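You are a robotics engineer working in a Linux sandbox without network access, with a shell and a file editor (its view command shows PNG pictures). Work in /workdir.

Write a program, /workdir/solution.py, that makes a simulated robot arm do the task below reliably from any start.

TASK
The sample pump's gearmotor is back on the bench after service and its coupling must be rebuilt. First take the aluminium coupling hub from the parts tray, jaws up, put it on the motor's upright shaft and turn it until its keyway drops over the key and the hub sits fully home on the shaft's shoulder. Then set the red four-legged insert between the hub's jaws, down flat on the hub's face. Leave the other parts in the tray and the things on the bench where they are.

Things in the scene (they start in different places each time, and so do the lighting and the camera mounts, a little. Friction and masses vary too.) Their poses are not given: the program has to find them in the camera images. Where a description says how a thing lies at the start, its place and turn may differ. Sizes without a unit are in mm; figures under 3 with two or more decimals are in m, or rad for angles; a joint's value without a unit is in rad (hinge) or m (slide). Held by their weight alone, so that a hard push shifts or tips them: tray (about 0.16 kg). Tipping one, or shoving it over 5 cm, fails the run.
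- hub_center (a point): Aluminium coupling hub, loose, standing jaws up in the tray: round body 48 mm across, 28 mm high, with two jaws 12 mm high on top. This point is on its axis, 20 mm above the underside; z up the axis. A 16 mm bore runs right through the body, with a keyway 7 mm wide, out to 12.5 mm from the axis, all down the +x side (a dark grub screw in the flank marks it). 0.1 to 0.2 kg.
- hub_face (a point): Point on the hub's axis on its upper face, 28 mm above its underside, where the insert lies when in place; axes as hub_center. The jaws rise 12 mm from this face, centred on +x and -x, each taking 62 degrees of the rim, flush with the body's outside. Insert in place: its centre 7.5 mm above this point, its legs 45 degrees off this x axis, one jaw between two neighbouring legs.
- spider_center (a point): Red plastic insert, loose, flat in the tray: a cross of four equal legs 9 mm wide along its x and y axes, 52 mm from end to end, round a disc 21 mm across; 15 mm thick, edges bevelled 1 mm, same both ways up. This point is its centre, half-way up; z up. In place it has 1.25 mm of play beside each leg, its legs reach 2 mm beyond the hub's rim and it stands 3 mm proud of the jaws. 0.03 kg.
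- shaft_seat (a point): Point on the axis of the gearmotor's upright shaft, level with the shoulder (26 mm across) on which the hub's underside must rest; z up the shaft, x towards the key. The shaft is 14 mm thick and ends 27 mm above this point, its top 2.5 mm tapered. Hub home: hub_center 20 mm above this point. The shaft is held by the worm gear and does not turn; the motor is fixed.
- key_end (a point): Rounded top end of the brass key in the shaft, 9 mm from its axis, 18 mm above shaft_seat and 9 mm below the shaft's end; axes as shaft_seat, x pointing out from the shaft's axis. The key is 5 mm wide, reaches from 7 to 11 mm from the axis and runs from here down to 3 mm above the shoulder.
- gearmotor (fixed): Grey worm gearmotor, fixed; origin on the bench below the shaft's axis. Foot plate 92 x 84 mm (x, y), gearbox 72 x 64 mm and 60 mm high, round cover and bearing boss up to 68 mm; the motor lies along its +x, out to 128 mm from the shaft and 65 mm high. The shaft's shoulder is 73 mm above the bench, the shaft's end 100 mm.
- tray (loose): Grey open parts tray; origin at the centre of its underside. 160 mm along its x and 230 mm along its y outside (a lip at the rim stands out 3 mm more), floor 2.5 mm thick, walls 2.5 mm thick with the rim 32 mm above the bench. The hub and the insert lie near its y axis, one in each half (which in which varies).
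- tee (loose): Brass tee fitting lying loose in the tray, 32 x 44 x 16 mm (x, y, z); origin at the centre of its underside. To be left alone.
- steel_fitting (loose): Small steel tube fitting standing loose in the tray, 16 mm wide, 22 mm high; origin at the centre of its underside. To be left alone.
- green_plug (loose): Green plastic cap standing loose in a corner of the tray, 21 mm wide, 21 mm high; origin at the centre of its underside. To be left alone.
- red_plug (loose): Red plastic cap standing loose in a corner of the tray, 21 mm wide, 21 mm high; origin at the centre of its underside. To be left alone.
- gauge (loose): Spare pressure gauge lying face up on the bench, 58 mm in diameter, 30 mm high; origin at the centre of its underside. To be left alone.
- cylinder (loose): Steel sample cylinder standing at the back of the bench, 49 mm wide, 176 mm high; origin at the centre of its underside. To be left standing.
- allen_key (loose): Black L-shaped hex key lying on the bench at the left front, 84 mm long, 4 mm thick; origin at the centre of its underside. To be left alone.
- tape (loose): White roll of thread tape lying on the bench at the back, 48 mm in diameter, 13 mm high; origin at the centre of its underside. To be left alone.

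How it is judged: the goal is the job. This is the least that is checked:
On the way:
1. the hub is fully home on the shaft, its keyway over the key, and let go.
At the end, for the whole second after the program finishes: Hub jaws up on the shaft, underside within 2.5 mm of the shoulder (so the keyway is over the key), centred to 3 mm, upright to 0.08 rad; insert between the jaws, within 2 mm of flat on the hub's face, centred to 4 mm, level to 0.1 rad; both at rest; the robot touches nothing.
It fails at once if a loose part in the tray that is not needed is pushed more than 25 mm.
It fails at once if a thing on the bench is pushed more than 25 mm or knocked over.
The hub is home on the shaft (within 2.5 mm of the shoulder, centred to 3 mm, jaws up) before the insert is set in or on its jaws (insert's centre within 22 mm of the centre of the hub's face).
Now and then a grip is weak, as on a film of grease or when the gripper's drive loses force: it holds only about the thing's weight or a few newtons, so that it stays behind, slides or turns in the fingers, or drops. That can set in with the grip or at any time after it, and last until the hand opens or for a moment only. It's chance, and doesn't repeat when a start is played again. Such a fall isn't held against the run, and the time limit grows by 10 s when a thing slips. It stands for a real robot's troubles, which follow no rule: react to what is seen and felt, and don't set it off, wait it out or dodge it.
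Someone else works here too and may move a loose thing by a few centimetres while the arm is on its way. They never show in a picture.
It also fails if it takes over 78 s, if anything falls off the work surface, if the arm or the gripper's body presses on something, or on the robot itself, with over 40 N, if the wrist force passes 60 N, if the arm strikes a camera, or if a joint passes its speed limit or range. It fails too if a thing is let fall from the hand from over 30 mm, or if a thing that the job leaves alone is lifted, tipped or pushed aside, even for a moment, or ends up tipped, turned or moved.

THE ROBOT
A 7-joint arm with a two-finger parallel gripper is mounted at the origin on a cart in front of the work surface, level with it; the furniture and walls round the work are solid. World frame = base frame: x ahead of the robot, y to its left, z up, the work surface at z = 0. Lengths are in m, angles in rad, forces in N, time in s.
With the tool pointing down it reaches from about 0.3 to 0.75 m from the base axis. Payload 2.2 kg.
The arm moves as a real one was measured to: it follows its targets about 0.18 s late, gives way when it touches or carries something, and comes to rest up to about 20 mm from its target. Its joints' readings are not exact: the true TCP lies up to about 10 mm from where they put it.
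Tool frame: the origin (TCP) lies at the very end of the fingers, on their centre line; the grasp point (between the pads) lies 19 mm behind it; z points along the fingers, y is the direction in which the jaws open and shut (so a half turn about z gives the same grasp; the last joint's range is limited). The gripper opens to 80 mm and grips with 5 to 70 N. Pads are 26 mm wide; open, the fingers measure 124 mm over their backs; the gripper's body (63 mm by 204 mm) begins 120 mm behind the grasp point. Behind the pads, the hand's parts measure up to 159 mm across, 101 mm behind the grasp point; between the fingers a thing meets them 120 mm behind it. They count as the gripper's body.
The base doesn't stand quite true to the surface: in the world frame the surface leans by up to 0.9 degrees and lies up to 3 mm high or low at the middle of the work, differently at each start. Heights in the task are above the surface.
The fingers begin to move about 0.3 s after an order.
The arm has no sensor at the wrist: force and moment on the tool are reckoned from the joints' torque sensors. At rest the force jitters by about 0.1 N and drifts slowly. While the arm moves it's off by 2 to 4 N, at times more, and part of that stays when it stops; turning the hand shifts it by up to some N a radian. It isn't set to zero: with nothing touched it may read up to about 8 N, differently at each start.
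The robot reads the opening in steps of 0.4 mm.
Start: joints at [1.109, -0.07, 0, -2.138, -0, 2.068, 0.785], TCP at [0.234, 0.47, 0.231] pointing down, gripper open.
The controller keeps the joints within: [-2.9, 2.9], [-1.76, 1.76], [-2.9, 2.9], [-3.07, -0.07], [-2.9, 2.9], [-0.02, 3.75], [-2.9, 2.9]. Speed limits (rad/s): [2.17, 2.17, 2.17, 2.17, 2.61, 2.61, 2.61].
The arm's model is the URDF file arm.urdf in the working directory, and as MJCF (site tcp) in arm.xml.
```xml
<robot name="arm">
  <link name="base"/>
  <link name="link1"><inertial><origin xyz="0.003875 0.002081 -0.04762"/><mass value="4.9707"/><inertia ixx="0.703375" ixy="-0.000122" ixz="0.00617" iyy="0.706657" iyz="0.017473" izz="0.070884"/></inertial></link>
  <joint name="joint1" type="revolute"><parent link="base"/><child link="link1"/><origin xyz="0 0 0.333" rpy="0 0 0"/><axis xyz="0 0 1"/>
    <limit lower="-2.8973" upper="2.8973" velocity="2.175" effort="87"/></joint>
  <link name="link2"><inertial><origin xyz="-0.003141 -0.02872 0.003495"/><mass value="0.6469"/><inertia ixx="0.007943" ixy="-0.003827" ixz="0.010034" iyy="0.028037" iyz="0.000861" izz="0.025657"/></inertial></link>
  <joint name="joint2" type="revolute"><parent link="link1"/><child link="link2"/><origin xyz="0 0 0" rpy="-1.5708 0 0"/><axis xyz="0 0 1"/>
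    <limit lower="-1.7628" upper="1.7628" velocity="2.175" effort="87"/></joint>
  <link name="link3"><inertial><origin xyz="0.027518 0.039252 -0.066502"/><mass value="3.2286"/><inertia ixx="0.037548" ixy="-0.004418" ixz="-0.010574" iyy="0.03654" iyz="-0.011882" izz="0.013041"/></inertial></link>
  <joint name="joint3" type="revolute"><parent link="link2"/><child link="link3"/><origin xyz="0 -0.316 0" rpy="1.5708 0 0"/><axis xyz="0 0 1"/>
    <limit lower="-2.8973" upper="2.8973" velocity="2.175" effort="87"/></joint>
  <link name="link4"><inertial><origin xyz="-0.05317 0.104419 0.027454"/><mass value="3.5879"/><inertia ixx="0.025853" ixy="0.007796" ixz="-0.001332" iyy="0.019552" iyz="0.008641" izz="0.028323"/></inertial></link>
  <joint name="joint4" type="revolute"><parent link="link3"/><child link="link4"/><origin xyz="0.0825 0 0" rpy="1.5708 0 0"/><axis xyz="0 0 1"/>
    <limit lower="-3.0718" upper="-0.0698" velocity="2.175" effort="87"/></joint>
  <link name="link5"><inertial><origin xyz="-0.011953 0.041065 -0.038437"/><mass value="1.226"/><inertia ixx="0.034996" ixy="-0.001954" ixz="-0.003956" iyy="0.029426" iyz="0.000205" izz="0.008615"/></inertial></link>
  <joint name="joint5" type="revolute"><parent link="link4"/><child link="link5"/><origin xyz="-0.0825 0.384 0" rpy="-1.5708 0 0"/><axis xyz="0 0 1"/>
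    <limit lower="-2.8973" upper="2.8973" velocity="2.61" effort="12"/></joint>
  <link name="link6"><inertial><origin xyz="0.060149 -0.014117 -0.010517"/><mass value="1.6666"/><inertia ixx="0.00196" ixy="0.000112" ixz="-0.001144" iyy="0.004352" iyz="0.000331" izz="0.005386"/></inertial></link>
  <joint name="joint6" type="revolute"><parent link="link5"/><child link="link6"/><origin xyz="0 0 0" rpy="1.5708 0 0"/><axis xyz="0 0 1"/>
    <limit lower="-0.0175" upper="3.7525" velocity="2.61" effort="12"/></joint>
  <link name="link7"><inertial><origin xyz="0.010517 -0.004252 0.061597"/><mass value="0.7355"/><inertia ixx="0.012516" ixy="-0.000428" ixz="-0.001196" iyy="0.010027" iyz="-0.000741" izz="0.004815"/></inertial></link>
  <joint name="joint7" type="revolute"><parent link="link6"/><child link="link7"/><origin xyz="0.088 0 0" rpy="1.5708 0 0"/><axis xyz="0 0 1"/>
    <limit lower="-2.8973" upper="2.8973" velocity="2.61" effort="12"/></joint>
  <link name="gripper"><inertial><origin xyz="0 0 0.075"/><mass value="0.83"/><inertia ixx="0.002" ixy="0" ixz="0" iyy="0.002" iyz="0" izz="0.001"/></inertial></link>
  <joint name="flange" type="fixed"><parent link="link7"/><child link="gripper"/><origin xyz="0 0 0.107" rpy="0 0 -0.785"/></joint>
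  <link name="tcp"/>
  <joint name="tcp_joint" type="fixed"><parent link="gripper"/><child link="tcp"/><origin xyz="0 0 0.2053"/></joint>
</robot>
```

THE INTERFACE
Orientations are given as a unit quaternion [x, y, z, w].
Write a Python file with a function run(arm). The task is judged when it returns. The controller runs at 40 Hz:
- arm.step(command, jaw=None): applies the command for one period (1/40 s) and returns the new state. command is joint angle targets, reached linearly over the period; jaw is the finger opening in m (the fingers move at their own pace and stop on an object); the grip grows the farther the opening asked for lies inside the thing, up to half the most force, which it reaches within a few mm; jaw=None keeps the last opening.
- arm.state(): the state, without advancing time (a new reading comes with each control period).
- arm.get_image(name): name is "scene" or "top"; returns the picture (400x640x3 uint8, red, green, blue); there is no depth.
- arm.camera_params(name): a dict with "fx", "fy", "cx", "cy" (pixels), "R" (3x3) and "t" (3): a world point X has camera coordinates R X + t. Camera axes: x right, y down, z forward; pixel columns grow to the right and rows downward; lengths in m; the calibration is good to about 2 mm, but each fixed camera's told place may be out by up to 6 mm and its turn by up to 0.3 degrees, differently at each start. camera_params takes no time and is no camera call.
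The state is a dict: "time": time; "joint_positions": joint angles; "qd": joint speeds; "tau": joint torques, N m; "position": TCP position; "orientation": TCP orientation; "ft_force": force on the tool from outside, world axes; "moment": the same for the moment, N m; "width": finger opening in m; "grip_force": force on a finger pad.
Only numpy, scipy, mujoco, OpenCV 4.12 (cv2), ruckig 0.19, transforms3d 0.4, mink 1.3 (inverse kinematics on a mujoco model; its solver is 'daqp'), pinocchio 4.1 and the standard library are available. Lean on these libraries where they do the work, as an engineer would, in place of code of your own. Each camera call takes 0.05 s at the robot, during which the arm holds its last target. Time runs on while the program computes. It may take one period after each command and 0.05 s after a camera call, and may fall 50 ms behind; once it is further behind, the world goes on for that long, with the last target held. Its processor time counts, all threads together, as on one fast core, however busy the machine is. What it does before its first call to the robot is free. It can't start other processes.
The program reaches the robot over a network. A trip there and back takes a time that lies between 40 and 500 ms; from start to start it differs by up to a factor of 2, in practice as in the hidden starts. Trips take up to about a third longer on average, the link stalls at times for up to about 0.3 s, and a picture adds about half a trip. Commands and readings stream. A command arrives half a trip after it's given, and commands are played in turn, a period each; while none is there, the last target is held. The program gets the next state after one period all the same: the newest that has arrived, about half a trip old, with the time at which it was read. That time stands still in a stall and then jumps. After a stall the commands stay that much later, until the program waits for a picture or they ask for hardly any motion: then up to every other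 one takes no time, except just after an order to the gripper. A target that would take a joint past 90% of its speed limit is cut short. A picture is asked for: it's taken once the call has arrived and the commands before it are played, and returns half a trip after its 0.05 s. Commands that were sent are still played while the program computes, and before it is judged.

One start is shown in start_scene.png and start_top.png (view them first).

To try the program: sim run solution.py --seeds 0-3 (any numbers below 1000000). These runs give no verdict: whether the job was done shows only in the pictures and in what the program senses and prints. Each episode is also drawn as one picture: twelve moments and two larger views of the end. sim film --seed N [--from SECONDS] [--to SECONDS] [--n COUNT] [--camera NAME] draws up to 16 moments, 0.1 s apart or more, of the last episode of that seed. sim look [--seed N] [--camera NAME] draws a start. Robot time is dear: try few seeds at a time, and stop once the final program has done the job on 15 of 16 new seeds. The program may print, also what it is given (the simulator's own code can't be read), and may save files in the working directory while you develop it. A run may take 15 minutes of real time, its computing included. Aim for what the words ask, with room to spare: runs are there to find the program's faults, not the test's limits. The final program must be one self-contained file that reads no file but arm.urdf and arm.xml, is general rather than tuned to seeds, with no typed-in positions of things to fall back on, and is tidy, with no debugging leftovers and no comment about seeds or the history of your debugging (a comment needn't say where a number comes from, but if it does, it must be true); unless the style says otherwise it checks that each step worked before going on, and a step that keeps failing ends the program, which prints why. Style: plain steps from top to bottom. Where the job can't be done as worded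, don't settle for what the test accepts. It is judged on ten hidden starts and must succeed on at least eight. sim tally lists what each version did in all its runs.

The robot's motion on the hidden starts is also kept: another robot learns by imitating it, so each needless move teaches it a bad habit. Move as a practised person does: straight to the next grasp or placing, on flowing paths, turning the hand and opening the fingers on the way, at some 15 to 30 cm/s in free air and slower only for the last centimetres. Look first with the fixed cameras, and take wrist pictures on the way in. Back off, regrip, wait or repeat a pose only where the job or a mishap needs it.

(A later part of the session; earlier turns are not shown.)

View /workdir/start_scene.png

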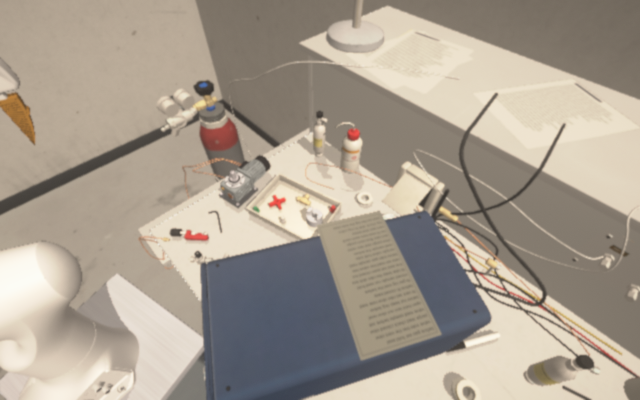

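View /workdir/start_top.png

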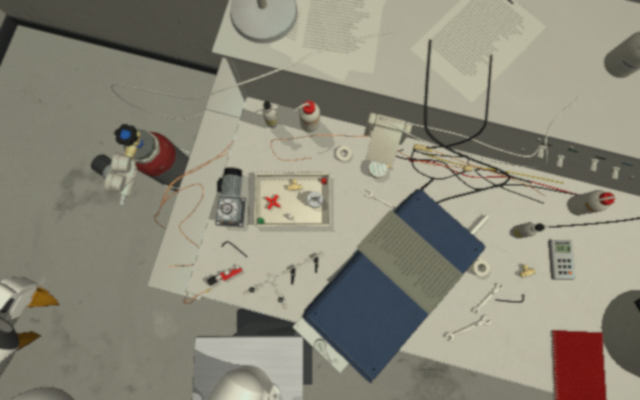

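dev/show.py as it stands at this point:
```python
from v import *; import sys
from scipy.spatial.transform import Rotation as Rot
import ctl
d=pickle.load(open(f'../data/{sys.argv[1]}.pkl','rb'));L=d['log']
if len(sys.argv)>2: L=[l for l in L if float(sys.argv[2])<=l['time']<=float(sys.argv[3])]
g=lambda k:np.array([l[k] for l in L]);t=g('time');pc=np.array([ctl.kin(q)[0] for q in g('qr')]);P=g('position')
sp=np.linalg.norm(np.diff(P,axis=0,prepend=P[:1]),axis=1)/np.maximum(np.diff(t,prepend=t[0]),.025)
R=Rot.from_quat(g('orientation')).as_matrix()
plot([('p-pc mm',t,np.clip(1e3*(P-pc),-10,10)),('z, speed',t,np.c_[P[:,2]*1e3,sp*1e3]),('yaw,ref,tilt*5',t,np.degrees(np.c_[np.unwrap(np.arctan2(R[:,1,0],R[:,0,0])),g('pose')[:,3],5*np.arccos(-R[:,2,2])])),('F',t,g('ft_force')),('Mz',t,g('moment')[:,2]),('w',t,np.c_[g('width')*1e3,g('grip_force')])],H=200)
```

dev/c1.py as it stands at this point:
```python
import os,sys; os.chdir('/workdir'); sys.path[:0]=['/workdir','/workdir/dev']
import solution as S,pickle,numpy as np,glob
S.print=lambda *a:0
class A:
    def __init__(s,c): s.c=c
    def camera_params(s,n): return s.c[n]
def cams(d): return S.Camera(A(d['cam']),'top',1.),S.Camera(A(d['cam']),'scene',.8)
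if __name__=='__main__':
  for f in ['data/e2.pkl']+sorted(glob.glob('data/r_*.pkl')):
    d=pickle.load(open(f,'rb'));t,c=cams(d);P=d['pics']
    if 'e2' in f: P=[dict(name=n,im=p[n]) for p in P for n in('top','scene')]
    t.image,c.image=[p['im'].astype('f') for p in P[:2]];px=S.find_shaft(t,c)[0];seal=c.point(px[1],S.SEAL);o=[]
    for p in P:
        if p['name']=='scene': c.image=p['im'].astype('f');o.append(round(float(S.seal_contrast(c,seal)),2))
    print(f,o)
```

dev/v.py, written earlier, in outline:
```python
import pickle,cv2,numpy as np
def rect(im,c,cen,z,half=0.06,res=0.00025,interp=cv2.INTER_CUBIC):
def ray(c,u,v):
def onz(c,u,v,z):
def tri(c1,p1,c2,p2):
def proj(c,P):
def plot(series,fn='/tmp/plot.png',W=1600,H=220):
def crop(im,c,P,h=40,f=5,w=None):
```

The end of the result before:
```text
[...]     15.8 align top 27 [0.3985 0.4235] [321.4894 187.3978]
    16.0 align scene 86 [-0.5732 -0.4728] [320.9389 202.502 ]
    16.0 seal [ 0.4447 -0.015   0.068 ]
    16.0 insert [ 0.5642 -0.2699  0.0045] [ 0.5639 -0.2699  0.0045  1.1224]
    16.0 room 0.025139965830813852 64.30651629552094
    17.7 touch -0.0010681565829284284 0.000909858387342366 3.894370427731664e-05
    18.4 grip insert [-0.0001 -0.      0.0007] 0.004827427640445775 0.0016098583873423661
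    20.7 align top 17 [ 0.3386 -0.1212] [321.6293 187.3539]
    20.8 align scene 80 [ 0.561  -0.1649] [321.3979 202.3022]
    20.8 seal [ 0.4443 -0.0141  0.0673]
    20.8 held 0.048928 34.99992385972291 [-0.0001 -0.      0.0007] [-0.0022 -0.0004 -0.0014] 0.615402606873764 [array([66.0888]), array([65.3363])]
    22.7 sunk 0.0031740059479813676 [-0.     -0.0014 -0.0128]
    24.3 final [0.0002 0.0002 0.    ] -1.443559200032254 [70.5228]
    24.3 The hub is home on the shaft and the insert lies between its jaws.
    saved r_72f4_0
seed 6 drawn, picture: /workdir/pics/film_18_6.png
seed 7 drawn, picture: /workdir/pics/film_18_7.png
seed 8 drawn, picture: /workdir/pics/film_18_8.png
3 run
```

```bash
cd /workdir/dev && python - <<'E'
import pickle,numpy as np
np.set_printoptions(precision=1,suppress=True,linewidth=200)
for f,spans in (('r_72f4_0',[(9.9,13.3,3)]),('r_edea_0',[(9.4,11,3),(20.5,21.6,3)])):
  d=pickle.load(open(f'../data/{f}.pkl','rb'))
  for a,b,k in spans:
    L=[l for l in d['log'] if a<l['time']<b]
    for l in L[::k]: print(round(l['time'],2),1e3*l['position'],1e3*l['pose'][:3],round(np.degrees(l['pose'][3])),l['ft_force'],10*l['moment'],round(1e3*l['width'],1),round(l['grip_force'],1))
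    print()
E
python show.py r_edea_0
```

View /tmp/plot.png

```text
9.91 [446.9 -31.4 135.8] [443.8 -20.3 135.3] 84 [ 1.7 -0.2  3.2] [-0.8  2.9  0.8] 45.4 35.0
9.98 [446.7 -30.7 135.5] [443.6 -18.8 133.9] 84 [ 1.4 -0.2  3. ] [-0.9  2.7  0.5] 45.4 35.0
10.06 [446.3 -26.9 134.8] [443.5 -17.5 132.5] 84 [0.2 0.  2.5] [-0.5  2.3  0.1] 45.4 35.0
10.13 [445.6 -21.3 133.5] [443.4 -16.5 131.3] 84 [-0.6  0.4  2.5] [ 0.6  2.6 -0.1] 45.4 35.0
10.21 [445.3 -17.8 132.4] [443.4 -15.8 128.9] 84 [0.1 0.1 2.9] [-0.1  2.8  0.5] 45.4 35.0
10.28 [445.3 -18.5 131. ] [443.3 -15.5 125.6] 84 [ 1.1 -0.7  4.2] [-1.7  2.9  1.2] 45.4 35.0
10.36 [445.4 -21.7 128.2] [443.3 -15.4 122.4] 84 [ 0.6 -1.2  2.6] [-2.5  1.9  0.9] 45.4 35.0
10.43 [445.3 -24.7 124.3] [443.3 -15.4 120.7] 84 [ 0.9 -1.5  2.5] [-3.5  2.6  1.2] 45.4 35.0
10.51 [445.  -25.8 121. ] [443.3 -15.4 118.3] 84 [ 1.1 -1.8  1.9] [-3.8  2.5  1.2] 45.4 35.0
10.58 [444.8 -24.7 119.6] [443.3 -15.4 114.9] 84 [ 0.9 -0.7  3.1] [-2.   3.5  1. ] 45.4 35.0
10.66 [445.2 -23.9 117.6] [443.3 -15.4 111.5] 84 [ 1.3 -0.7  3.7] [-2.7  2.7  1.4] 45.4 35.0
10.73 [445.3 -23.7 114.4] [443.3 -15.4 108.1] 84 [ 1.7 -1.3  3. ] [-3.1  2.5  1.6] 45.4 35.0
10.81 [445.2 -23.6 110.7] [443.3 -15.4 104.8] 84 [ 1.6 -0.7  2.4] [-2.4  2.3  1.3] 45.4 35.0
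10.88 [446.3 -23.5 109.7] [443.3 -15.4 101.4] 84 [ 0.9 -1.   8. ] [-1.6  6.3  2.3] 45.4 35.0
10.96 [447.3 -23.5 109.8] [443.3 -15.4  98. ] 84 [ 0.6 -1.5  9.9] [-2.3  7.2  2.2] 45.4 35.0
11.03 [448.1 -23.4 109.7] [443.3 -15.4  95.2] 84 [-0.2 -0.9 12.9] [-2.4  9.6  1.9] 45.4 35.0
11.11 [448.9 -23.4 109.7] [443.3 -15.4  95.1] 84 [-0.5 -0.7 14.2] [-1.9 10.1  1.8] 45.4 35.0
11.18 [449.6 -23.4 109.9] [443.3 -15.4  95.1] 84 [0.7 0.2 8.6] [0.1 5.1 1.3] 45.4 35.0
11.26 [449.6 -23.4 109.9] [443.3 -15.4  95.1] 84 [1.1 0.  9.7] [-0.8  4.2  1. ] 45.4 35.0
11.33 [449.6 -23.4 109.9] [443.3 -15.4  95.1] 84 [ 1.1 -0.   9.8] [-0.7  4.3  1.2] 45.4 35.0
11.4 [449.6 -23.4 109.9] [443.3 -15.4  95.1] 84 [1.1 0.  9.7] [-0.6  4.1  1.1] 45.4 35.0
11.48 [449.6 -23.2 109.9] [443.3 -15.4  95.1] 85 [ 1.9 -1.9 10. ] [-6.5  2.   1.3] 45.4 35.0
11.56 [449.5 -23.  109.9] [443.3 -15.4  95.1] 87 [ 3.  -2.4  8.9] [-5.6 -0.5  1.9] 45.4 35.0
11.63 [449.3 -22.5 109.8] [443.3 -15.4  95.1] 89 [ 3.5 -1.9  8.8] [-5.3 -1.   2.1] 45.4 35.0
11.71 [449.  -21.8 109.8] [443.3 -15.4  95.1] 91 [ 3.2 -1.9  8.7] [-4.7 -1.5  2. ] 45.4 35.0
11.78 [448.4 -21.3 109.6] [443.3 -15.4  95.1] 93 [ 3.3 -1.3  7.4] [-2.2 -1.   2.2] 45.4 35.0
11.86 [445.3 -20.4 108.2] [443.3 -15.4  94.5] 96 [ 1.6 -0.   3.4] [2.5 1.  1.8] 45.4 35.0
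11.93 [444.4 -19.5 107.4] [442.5 -14.6  93.1] 93 [ 3.3 -0.2  4.7] [ 1.2 -2.8  2.3] 45.4 35.0
12.01 [444.7 -19.  105.5] [442.5 -14.6  91.9] 93 [2.8 0.4 4.5] [ 3.3 -1.8  2.9] 45.4 35.0
12.08 [445.3 -18.8 100. ] [442.5 -14.6  88.8] 93 [1.1 0.8 2.5] [6.  1.2 1.5] 45.4 35.0
12.16 [445.8 -18.6  96. ] [442.5 -14.6  85.4] 93 [-2.2  0.2 11.1] [ 2.2  9.8 -0.3] 45.4 35.0
12.23 [445.8 -18.5  93.4] [442.5 -14.6  82. ] 93 [-0.4  0.6  9.9] [ 0.5  9.  -0.1] 45.4 35.0
12.31 [445.7 -18.5  91.8] [442.5 -14.6  78.7] 93 [-0.3  0.4 10.9] [-0.5  9.5  0.1] 45.4 35.0
12.38 [445.7 -18.4  90.3] [442.5 -14.6  76.4] 93 [-0.3 -0.1 11.9] [-1.   9.9  0.2] 45.4 35.0
12.46 [445.7 -18.3  88.6] [442.5 -14.6  74.8] 93 [-0.7 -0.2 11.8] [-1.5 10.  -0.3] 45.4 35.0
12.53 [445.6 -18.3  88. ] [442.5 -14.6  73.7] 93 [-0.7 -0.4 12.2] [-1.8 10.3 -0.3] 45.4 35.0
12.61 [445.7 -18.2  87.2] [442.5 -14.6  73. ] 93 [-0.7 -0.6 12.3] [-2.1 10.7 -0.1] 45.4 35.0
12.68 [445.7 -18.2  86.9] [442.5 -14.6  72.5] 93 [-0.7 -0.6 12.6] [-2.4 10.9 -0. ] 45.4 35.0
12.75 [445.7 -18.2  86.4] [442.5 -14.6  72.1] 93 [-0.5 -0.7 12.7] [-2.2 11.7  0.2] 45.4 35.0
12.83 [445.7 -18.3  86.2] [442.5 -14.6  71.8] 93 [-0.5 -0.5 13.2] [-2.4 11.3  0.2] 45.4 35.0
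12.91 [445.7 -18.2  85.9] [442.5 -14.6  71.6] 93 [-0.6 -0.3 12.3] [-2.3 11.6 -0.2] 45.4 35.0
12.97 [445.7 -18.2  85.8] [442.5 -14.6  71.4] 93 [ 0.2 -0.4 11.6] [-2.1  9.6  0. ] 45.4 35.0
13.06 [445.7 -18.2  85.7] [442.5 -14.6  71.4] 93 [-0.5 -0.3 13.2] [-2.1 11.5  0. ] 45.4 35.0

9.43 [636.4  26.8 139.5] [633.   38.5 135.9] 70 [ 0.5 -3.9 -1.7] [-2.4 -0.4  0.7] 44.7 35.0
9.5 [635.7  28.7 136.8] [633.   39.8 133.3] 70 [-0.2 -3.3  0. ] [-1.3  0.8  0.7] 44.7 35.0
9.57 [635.1  30.4 134.3] [632.9  40.4 129.8] 70 [-0.1 -2.5 -0.8] [-1.4  0.6  0.5] 44.7 35.0
9.64 [634.8  31.6 131.9] [632.9  40.6 126.3] 70 [ 0.3 -2.7  0.7] [-1.   0.3  0.5] 44.7 35.0
9.72 [634.8  32.5 127.8] [632.9  40.7 124. ] 70 [-0.5 -4.   0.1] [-3.1  1.2  1.3] 44.7 35.0
9.8 [635.   32.8 124.2] [632.9  40.7 122.3] 70 [-0.1 -3.4 -0.6] [-2.7  0.7  0.9] 44.7 35.0
9.88 [635.1  32.8 121.8] [632.9  40.7 118.9] 70 [ 0.5 -3.9 -0.5] [-3.1  0.1  0.9] 44.7 35.0
9.94 [635.2  32.9 120.6] [632.9  40.7 115.5] 70 [ 0.7 -3.9  1.5] [-3.3 -0.4  0.4] 44.7 35.0
10.03 [635.4  33.  117. ] [632.9  40.7 112.2] 70 [ 1.2 -3.2  0.2] [-2.5 -0.7  0. ] 44.7 35.0
10.1 [635.4  33.  113.5] [632.9  40.7 108.8] 70 [ 0.4 -2.9 -0.1] [-2.4  0.   0.4] 44.7 35.0
10.18 [635.2  33.1 110.1] [632.9  40.7 105.4] 70 [ 0.6 -3.  -1.4] [-3.  -0.3  0.3] 44.7 35.0
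10.25 [635.1  33.1 106.6] [632.9  40.7 102. ] 70 [ 0.4 -2.7 -2. ] [-2.9 -0.3  0.4] 44.7 35.0
10.32 [635.1  33.1 103.2] [632.9  40.7  98.7] 70 [ 0.8 -3.5 -1.3] [-3.6 -0.9  0.3] 44.7 35.0
10.4 [635.2  33.2  99.9] [632.9  40.7  95.3] 70 [ 0.4 -3.4 -1.5] [-3.4 -0.4  0.4] 44.7 35.0
10.47 [635.2  33.3  96.5] [632.9  40.7  91.9] 70 [ 0.7 -2.3 -1.5] [-1.9 -0.5  0.2] 44.7 35.0
10.54 [635.3  33.4  93.6] [632.9  40.7  88.5] 70 [ 0.3 -2.2  0.3] [-2.4 -0.3  0.2] 44.4 15.0
10.62 [635.6  33.5  91.1] [632.9  40.7  85.2] 70 [ 0.7 -2.3  1.1] [-2.4  0.3 -0.2] 44.7 13.9
10.7 [636.1  33.5  90.4] [632.9  40.7  81.8] 70 [ 0.5 -2.9  3.3] [-3.3  1.4 -0.1] 42.9 35.0
10.78 [636.6  33.6  90.3] [632.9  40.7  78.4] 70 [-0.2 -3.2  5.5] [-3.7  3.3  0.3] 42.9 35.0
10.85 [637.   33.6  90.2] [632.9  40.7  76.9] 70 [-0.5 -3.   7.4] [-3.6  4.4  0.1] 42.9 35.0
10.93 [637.3  33.6  90.2] [632.9  40.7  76.9] 70 [-1.4 -2.9 10.5] [-3.7  8.  -0.1] 42.9 35.0

20.52 [635.6  33.7 127.6] [633.2  41.9 125.1] 80 [ 1.  -3.6  0.8] [-3.2 -0.7  0.6] 46.1 26.7
20.6 [635.7  33.9 124.1] [633.2  41.9 124.8] 80 [ 0.9 -3.4  0.7] [-3.  -0.1  0.7] 46.1 26.7
20.68 [635.7  33.9 122.5] [633.2  41.9 122.6] 80 [ 0.8 -3.1  0.5] [-2.9 -0.1  0.7] 46.1 26.7
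20.75 [635.7  33.9 122.4] [633.2  41.9 119.2] 80 [ 0.5 -3.2  1.6] [-2.8  0.2  1. ] 46.1 26.7
20.82 [635.5  33.9 120.2] [633.2  41.9 115.8] 80 [ 0.9 -2.7  1.2] [-2.5 -0.   0.6] 46.1 26.7
20.9 [635.5  34.  116.9] [633.2  41.9 112.4] 80 [ 1.  -2.6  1.2] [-2.2 -0.6  0.3] 46.1 26.7
20.98 [635.8  34.1 113.5] [633.2  41.9 109.1] 80 [ 1.  -3.   1.6] [-2.5 -0.9  0.6] 46.1 26.8
21.05 [636.   34.2 110.2] [633.2  41.9 105.7] 80 [ 0.  -3.3  0.7] [-3.3 -0.1  1.1] 46.1 26.8
21.12 [636.1  34.3 106.9] [633.2  41.9 102.3] 80 [-0.3 -3.3  1. ] [-3.3  0.6  1.5] 46.1 26.8
21.2 [636.5  34.3 105.3] [633.2  41.9  98.9] 80 [-1.4 -4.5  7.5] [-4.6  5.4  1.4] 46.1 27.0
21.27 [636.8  34.3 105.4] [633.2  41.9  98.8] 80 [-1.7 -4.3  7.7] [-4.2  6.5  1.8] 46.1 27.0
21.35 [637.   34.4 105.6] [633.2  41.9  98.8] 80 [-1.2 -4.   5.6] [-3.7  4.9  1.5] 46.1 27.0
21.42 [637.1  34.3 105.8] [633.2  41.9  98.8] 80 [-0.8 -3.9  5. ] [-2.9  3.6  1.6] 46.1 26.9
21.5 [637.   34.4 105.7] [633.2  41.9  98.8] 80 [-0.7 -3.9  5.2] [-3.3  3.   1.4] 46.1 26.9
21.57 [637.   34.4 105.7] [634.6  41.6 107.3] 80 [-0.5 -3.8  5.2] [-3.2  2.5  1.3] 46.1 26.9
```

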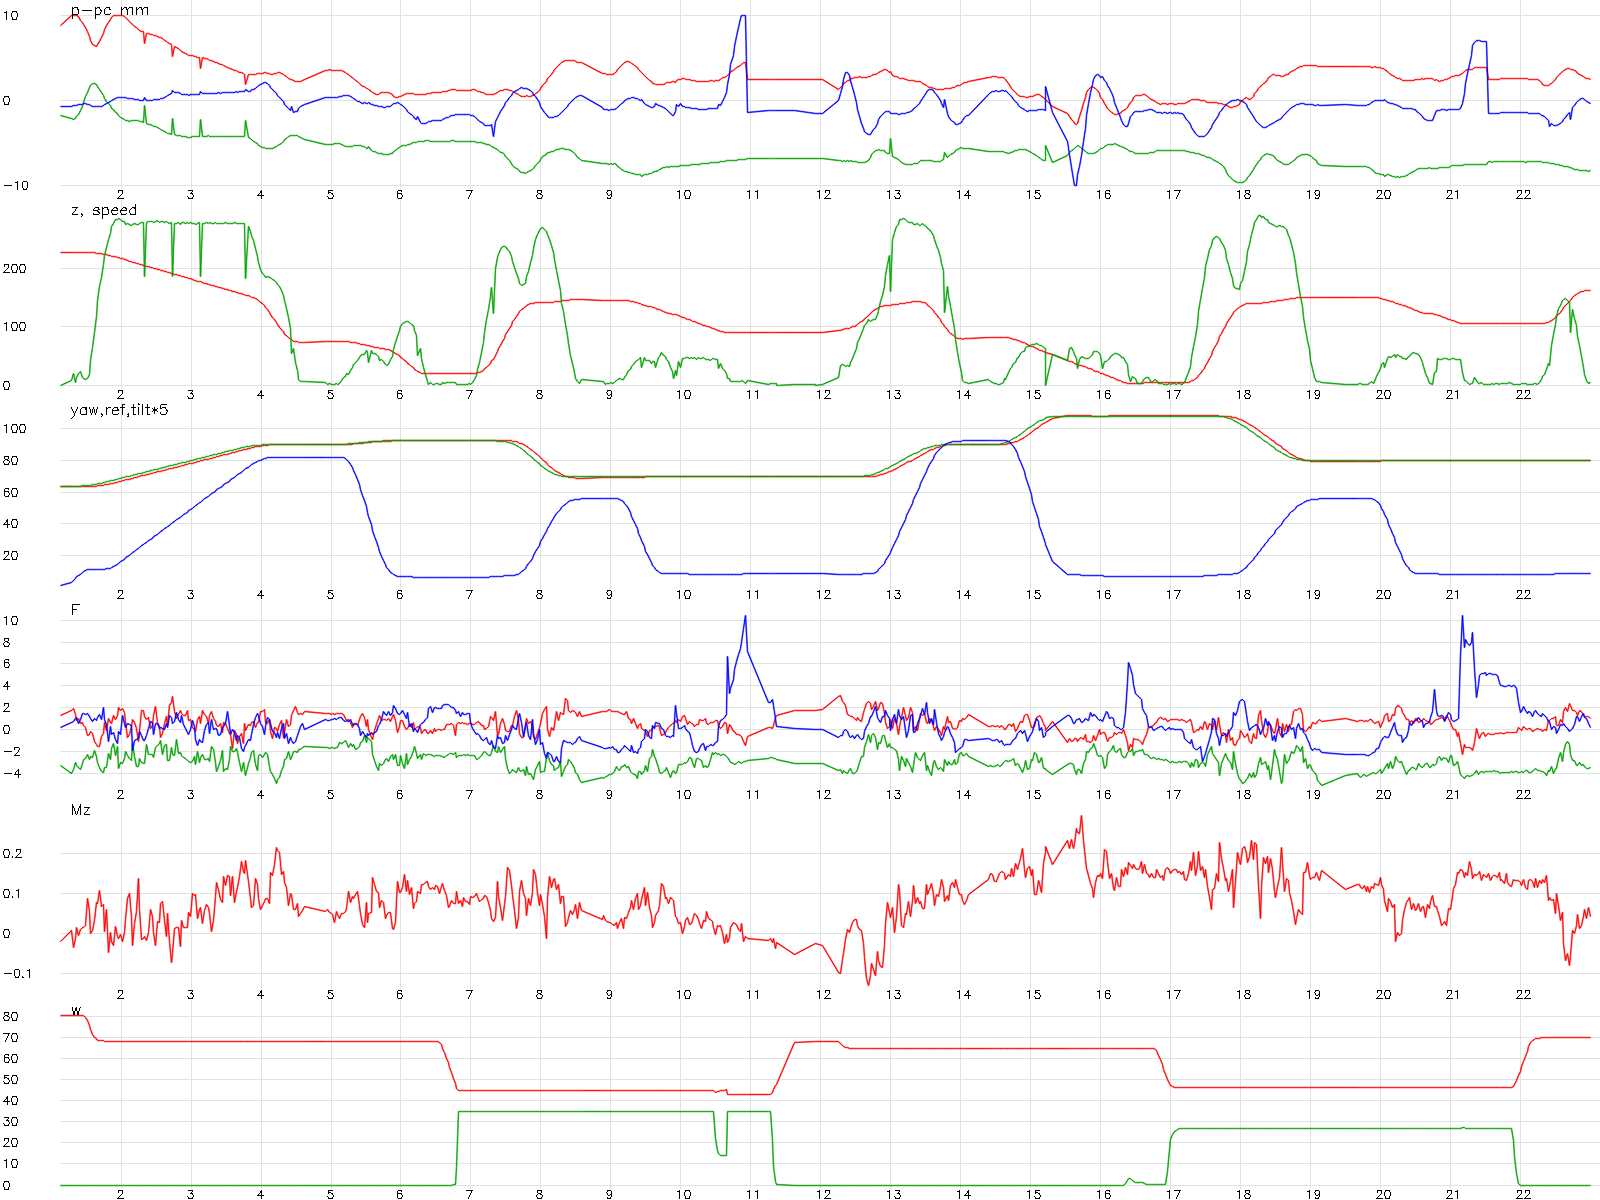

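```bash
cd /workdir/dev && cat > show.py <<'E'
from c1 import *; from v import plot
from scipy.spatial.transform import Rotation as Rot
out=[]
def load(n):
    d=pickle.load(open(f'data/{n}.pkl','rb'));return d['log']
if __name__=='__main__':
  L=load(sys.argv[1])
  if len(sys.argv)>2: L=[l for l in L if float(sys.argv[2])<=l['time']<=float(sys.argv[3])]
  g=lambda k:np.array([l[k] for l in L]);t=g('time');pc=np.array([S.kinematics(q)[0] for q in g('qr')]);K=[S.kinematics(q+S.READING_ERROR) for q in g('joint_positions')]
  P=np.array([k[0] for k in K]);R=np.array([k[1] for k in K])
  sp=np.linalg.norm(np.diff(P,axis=0,prepend=P[:1]),axis=1)/np.maximum(np.diff(t,prepend=t[0]),.025)
  plot([('p-pc mm',t,np.clip(1e3*(P-pc),-10,10)),('z, speed',t,np.c_[P[:,2]*1e3,sp*1e3]),('yaw,ref,tilt*5',t,np.degrees(np.c_[np.unwrap(np.arctan2(R[:,1,0],R[:,0,0])),g('pose')[:,3],5*np.arccos(-R[:,2,2])])),('F',t,g('ft_force')),('Mz',t,g('moment')[:,2]),('w',t,np.c_[g('width')*1e3,g('grip_force')])],H=200)
E
python show.py r_72f4_0; cat fake.py
```

View /tmp/plot.png

```text
# offline stand-in for the arm (identified from logs), for controller design only
import numpy as np, mujoco
from scipy.spatial.transform import Rotation as Rot
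class Fake:
    def __init__(s,fs=1.,delay=.11,load=3.,bias=(.4,0,0,0,0,.23,0),seed=0,floor=None):
        s.m=mujoco.MjModel.from_xml_path('/workdir/arm.xml');s.m.opt.gravity[:]=0;s.m.opt.timestep=.0025;s.d=mujoco.MjData(s.m)
        s.m.dof_frictionloss[:]=np.array([.82,1.14,.6,1.05,.8,.6,.56])*fs; s.m.dof_solimp[:,:2]=.9999; s.m.dof_solref[:,0]=.005
        s.m.dof_damping[:]=[4,6,5,5,3,2,1]
        s.d.qpos[:]=[1.109,-.0654,0,-2.138,0,2.068,.785];s.hist=[(0,s.d.qpos.copy())];s.delay=delay;s.load=load;s.bias=np.array(bias);s.rng=np.random.default_rng(seed);s.floor=floor;s.F=np.zeros(3)
        mujoco.mj_forward(s.m,s.d); s.J=np.zeros((6,7))
    def state(s):
        d=s.d;return dict(time=d.time,joint_positions=d.qpos+s.rng.normal(0,3e-5,7),qd=d.qvel+s.rng.normal(0,1e-3,7),position=d.site_xpos[0].copy(),orientation=Rot.from_matrix(d.site_xmat[0].reshape(3,3)).as_quat(),ft_force=s.F.copy(),moment=np.zeros(3),width=.08,grip_force=0.)
    def step(s,q,jaw=None):
        d=s.d;s.hist.append((d.time+s.delay,np.array(q)));s.hist=s.hist[-12:];T=np.array([h[0] for h in s.hist]);Q=np.array([h[1] for h in s.hist])
        for k in range(10):
            i=np.interp(d.time-.025+.00125,T,np.arange(len(T)));a=int(i);c=Q[a]+(i-a)*(Q[min(a+1,len(T)-1)]-Q[a])
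            J=s.J;mujoco.mj_jac(s.m,d,J[:3],J[3:],d.xpos[8],8);e=c-d.qpos
            tau=np.array([40,30,50,25,35,25,10])*e+J.T@((J@e)*[400,400,400,15,15,15]-(J@d.qvel)*[37,37,37,2,2,2])+s.bias-s.load*J[2]
            s.F[:]=0
            if s.floor is not None and d.site_xpos[0,2]<s.floor:
                s.F[2]=max(0,2e4*(s.floor-d.site_xpos[0,2])-200*J[2]@d.qvel);tau+=J[2]*s.F[2]
            d.qfrc_applied[:]=tau;mujoco.mj_step(s.m,d)
        return s.state()
    def camera_params(s,n): return {}
    def get_image(s,n):
        for k in range(4): s.step(s.hist[-1][1])
```

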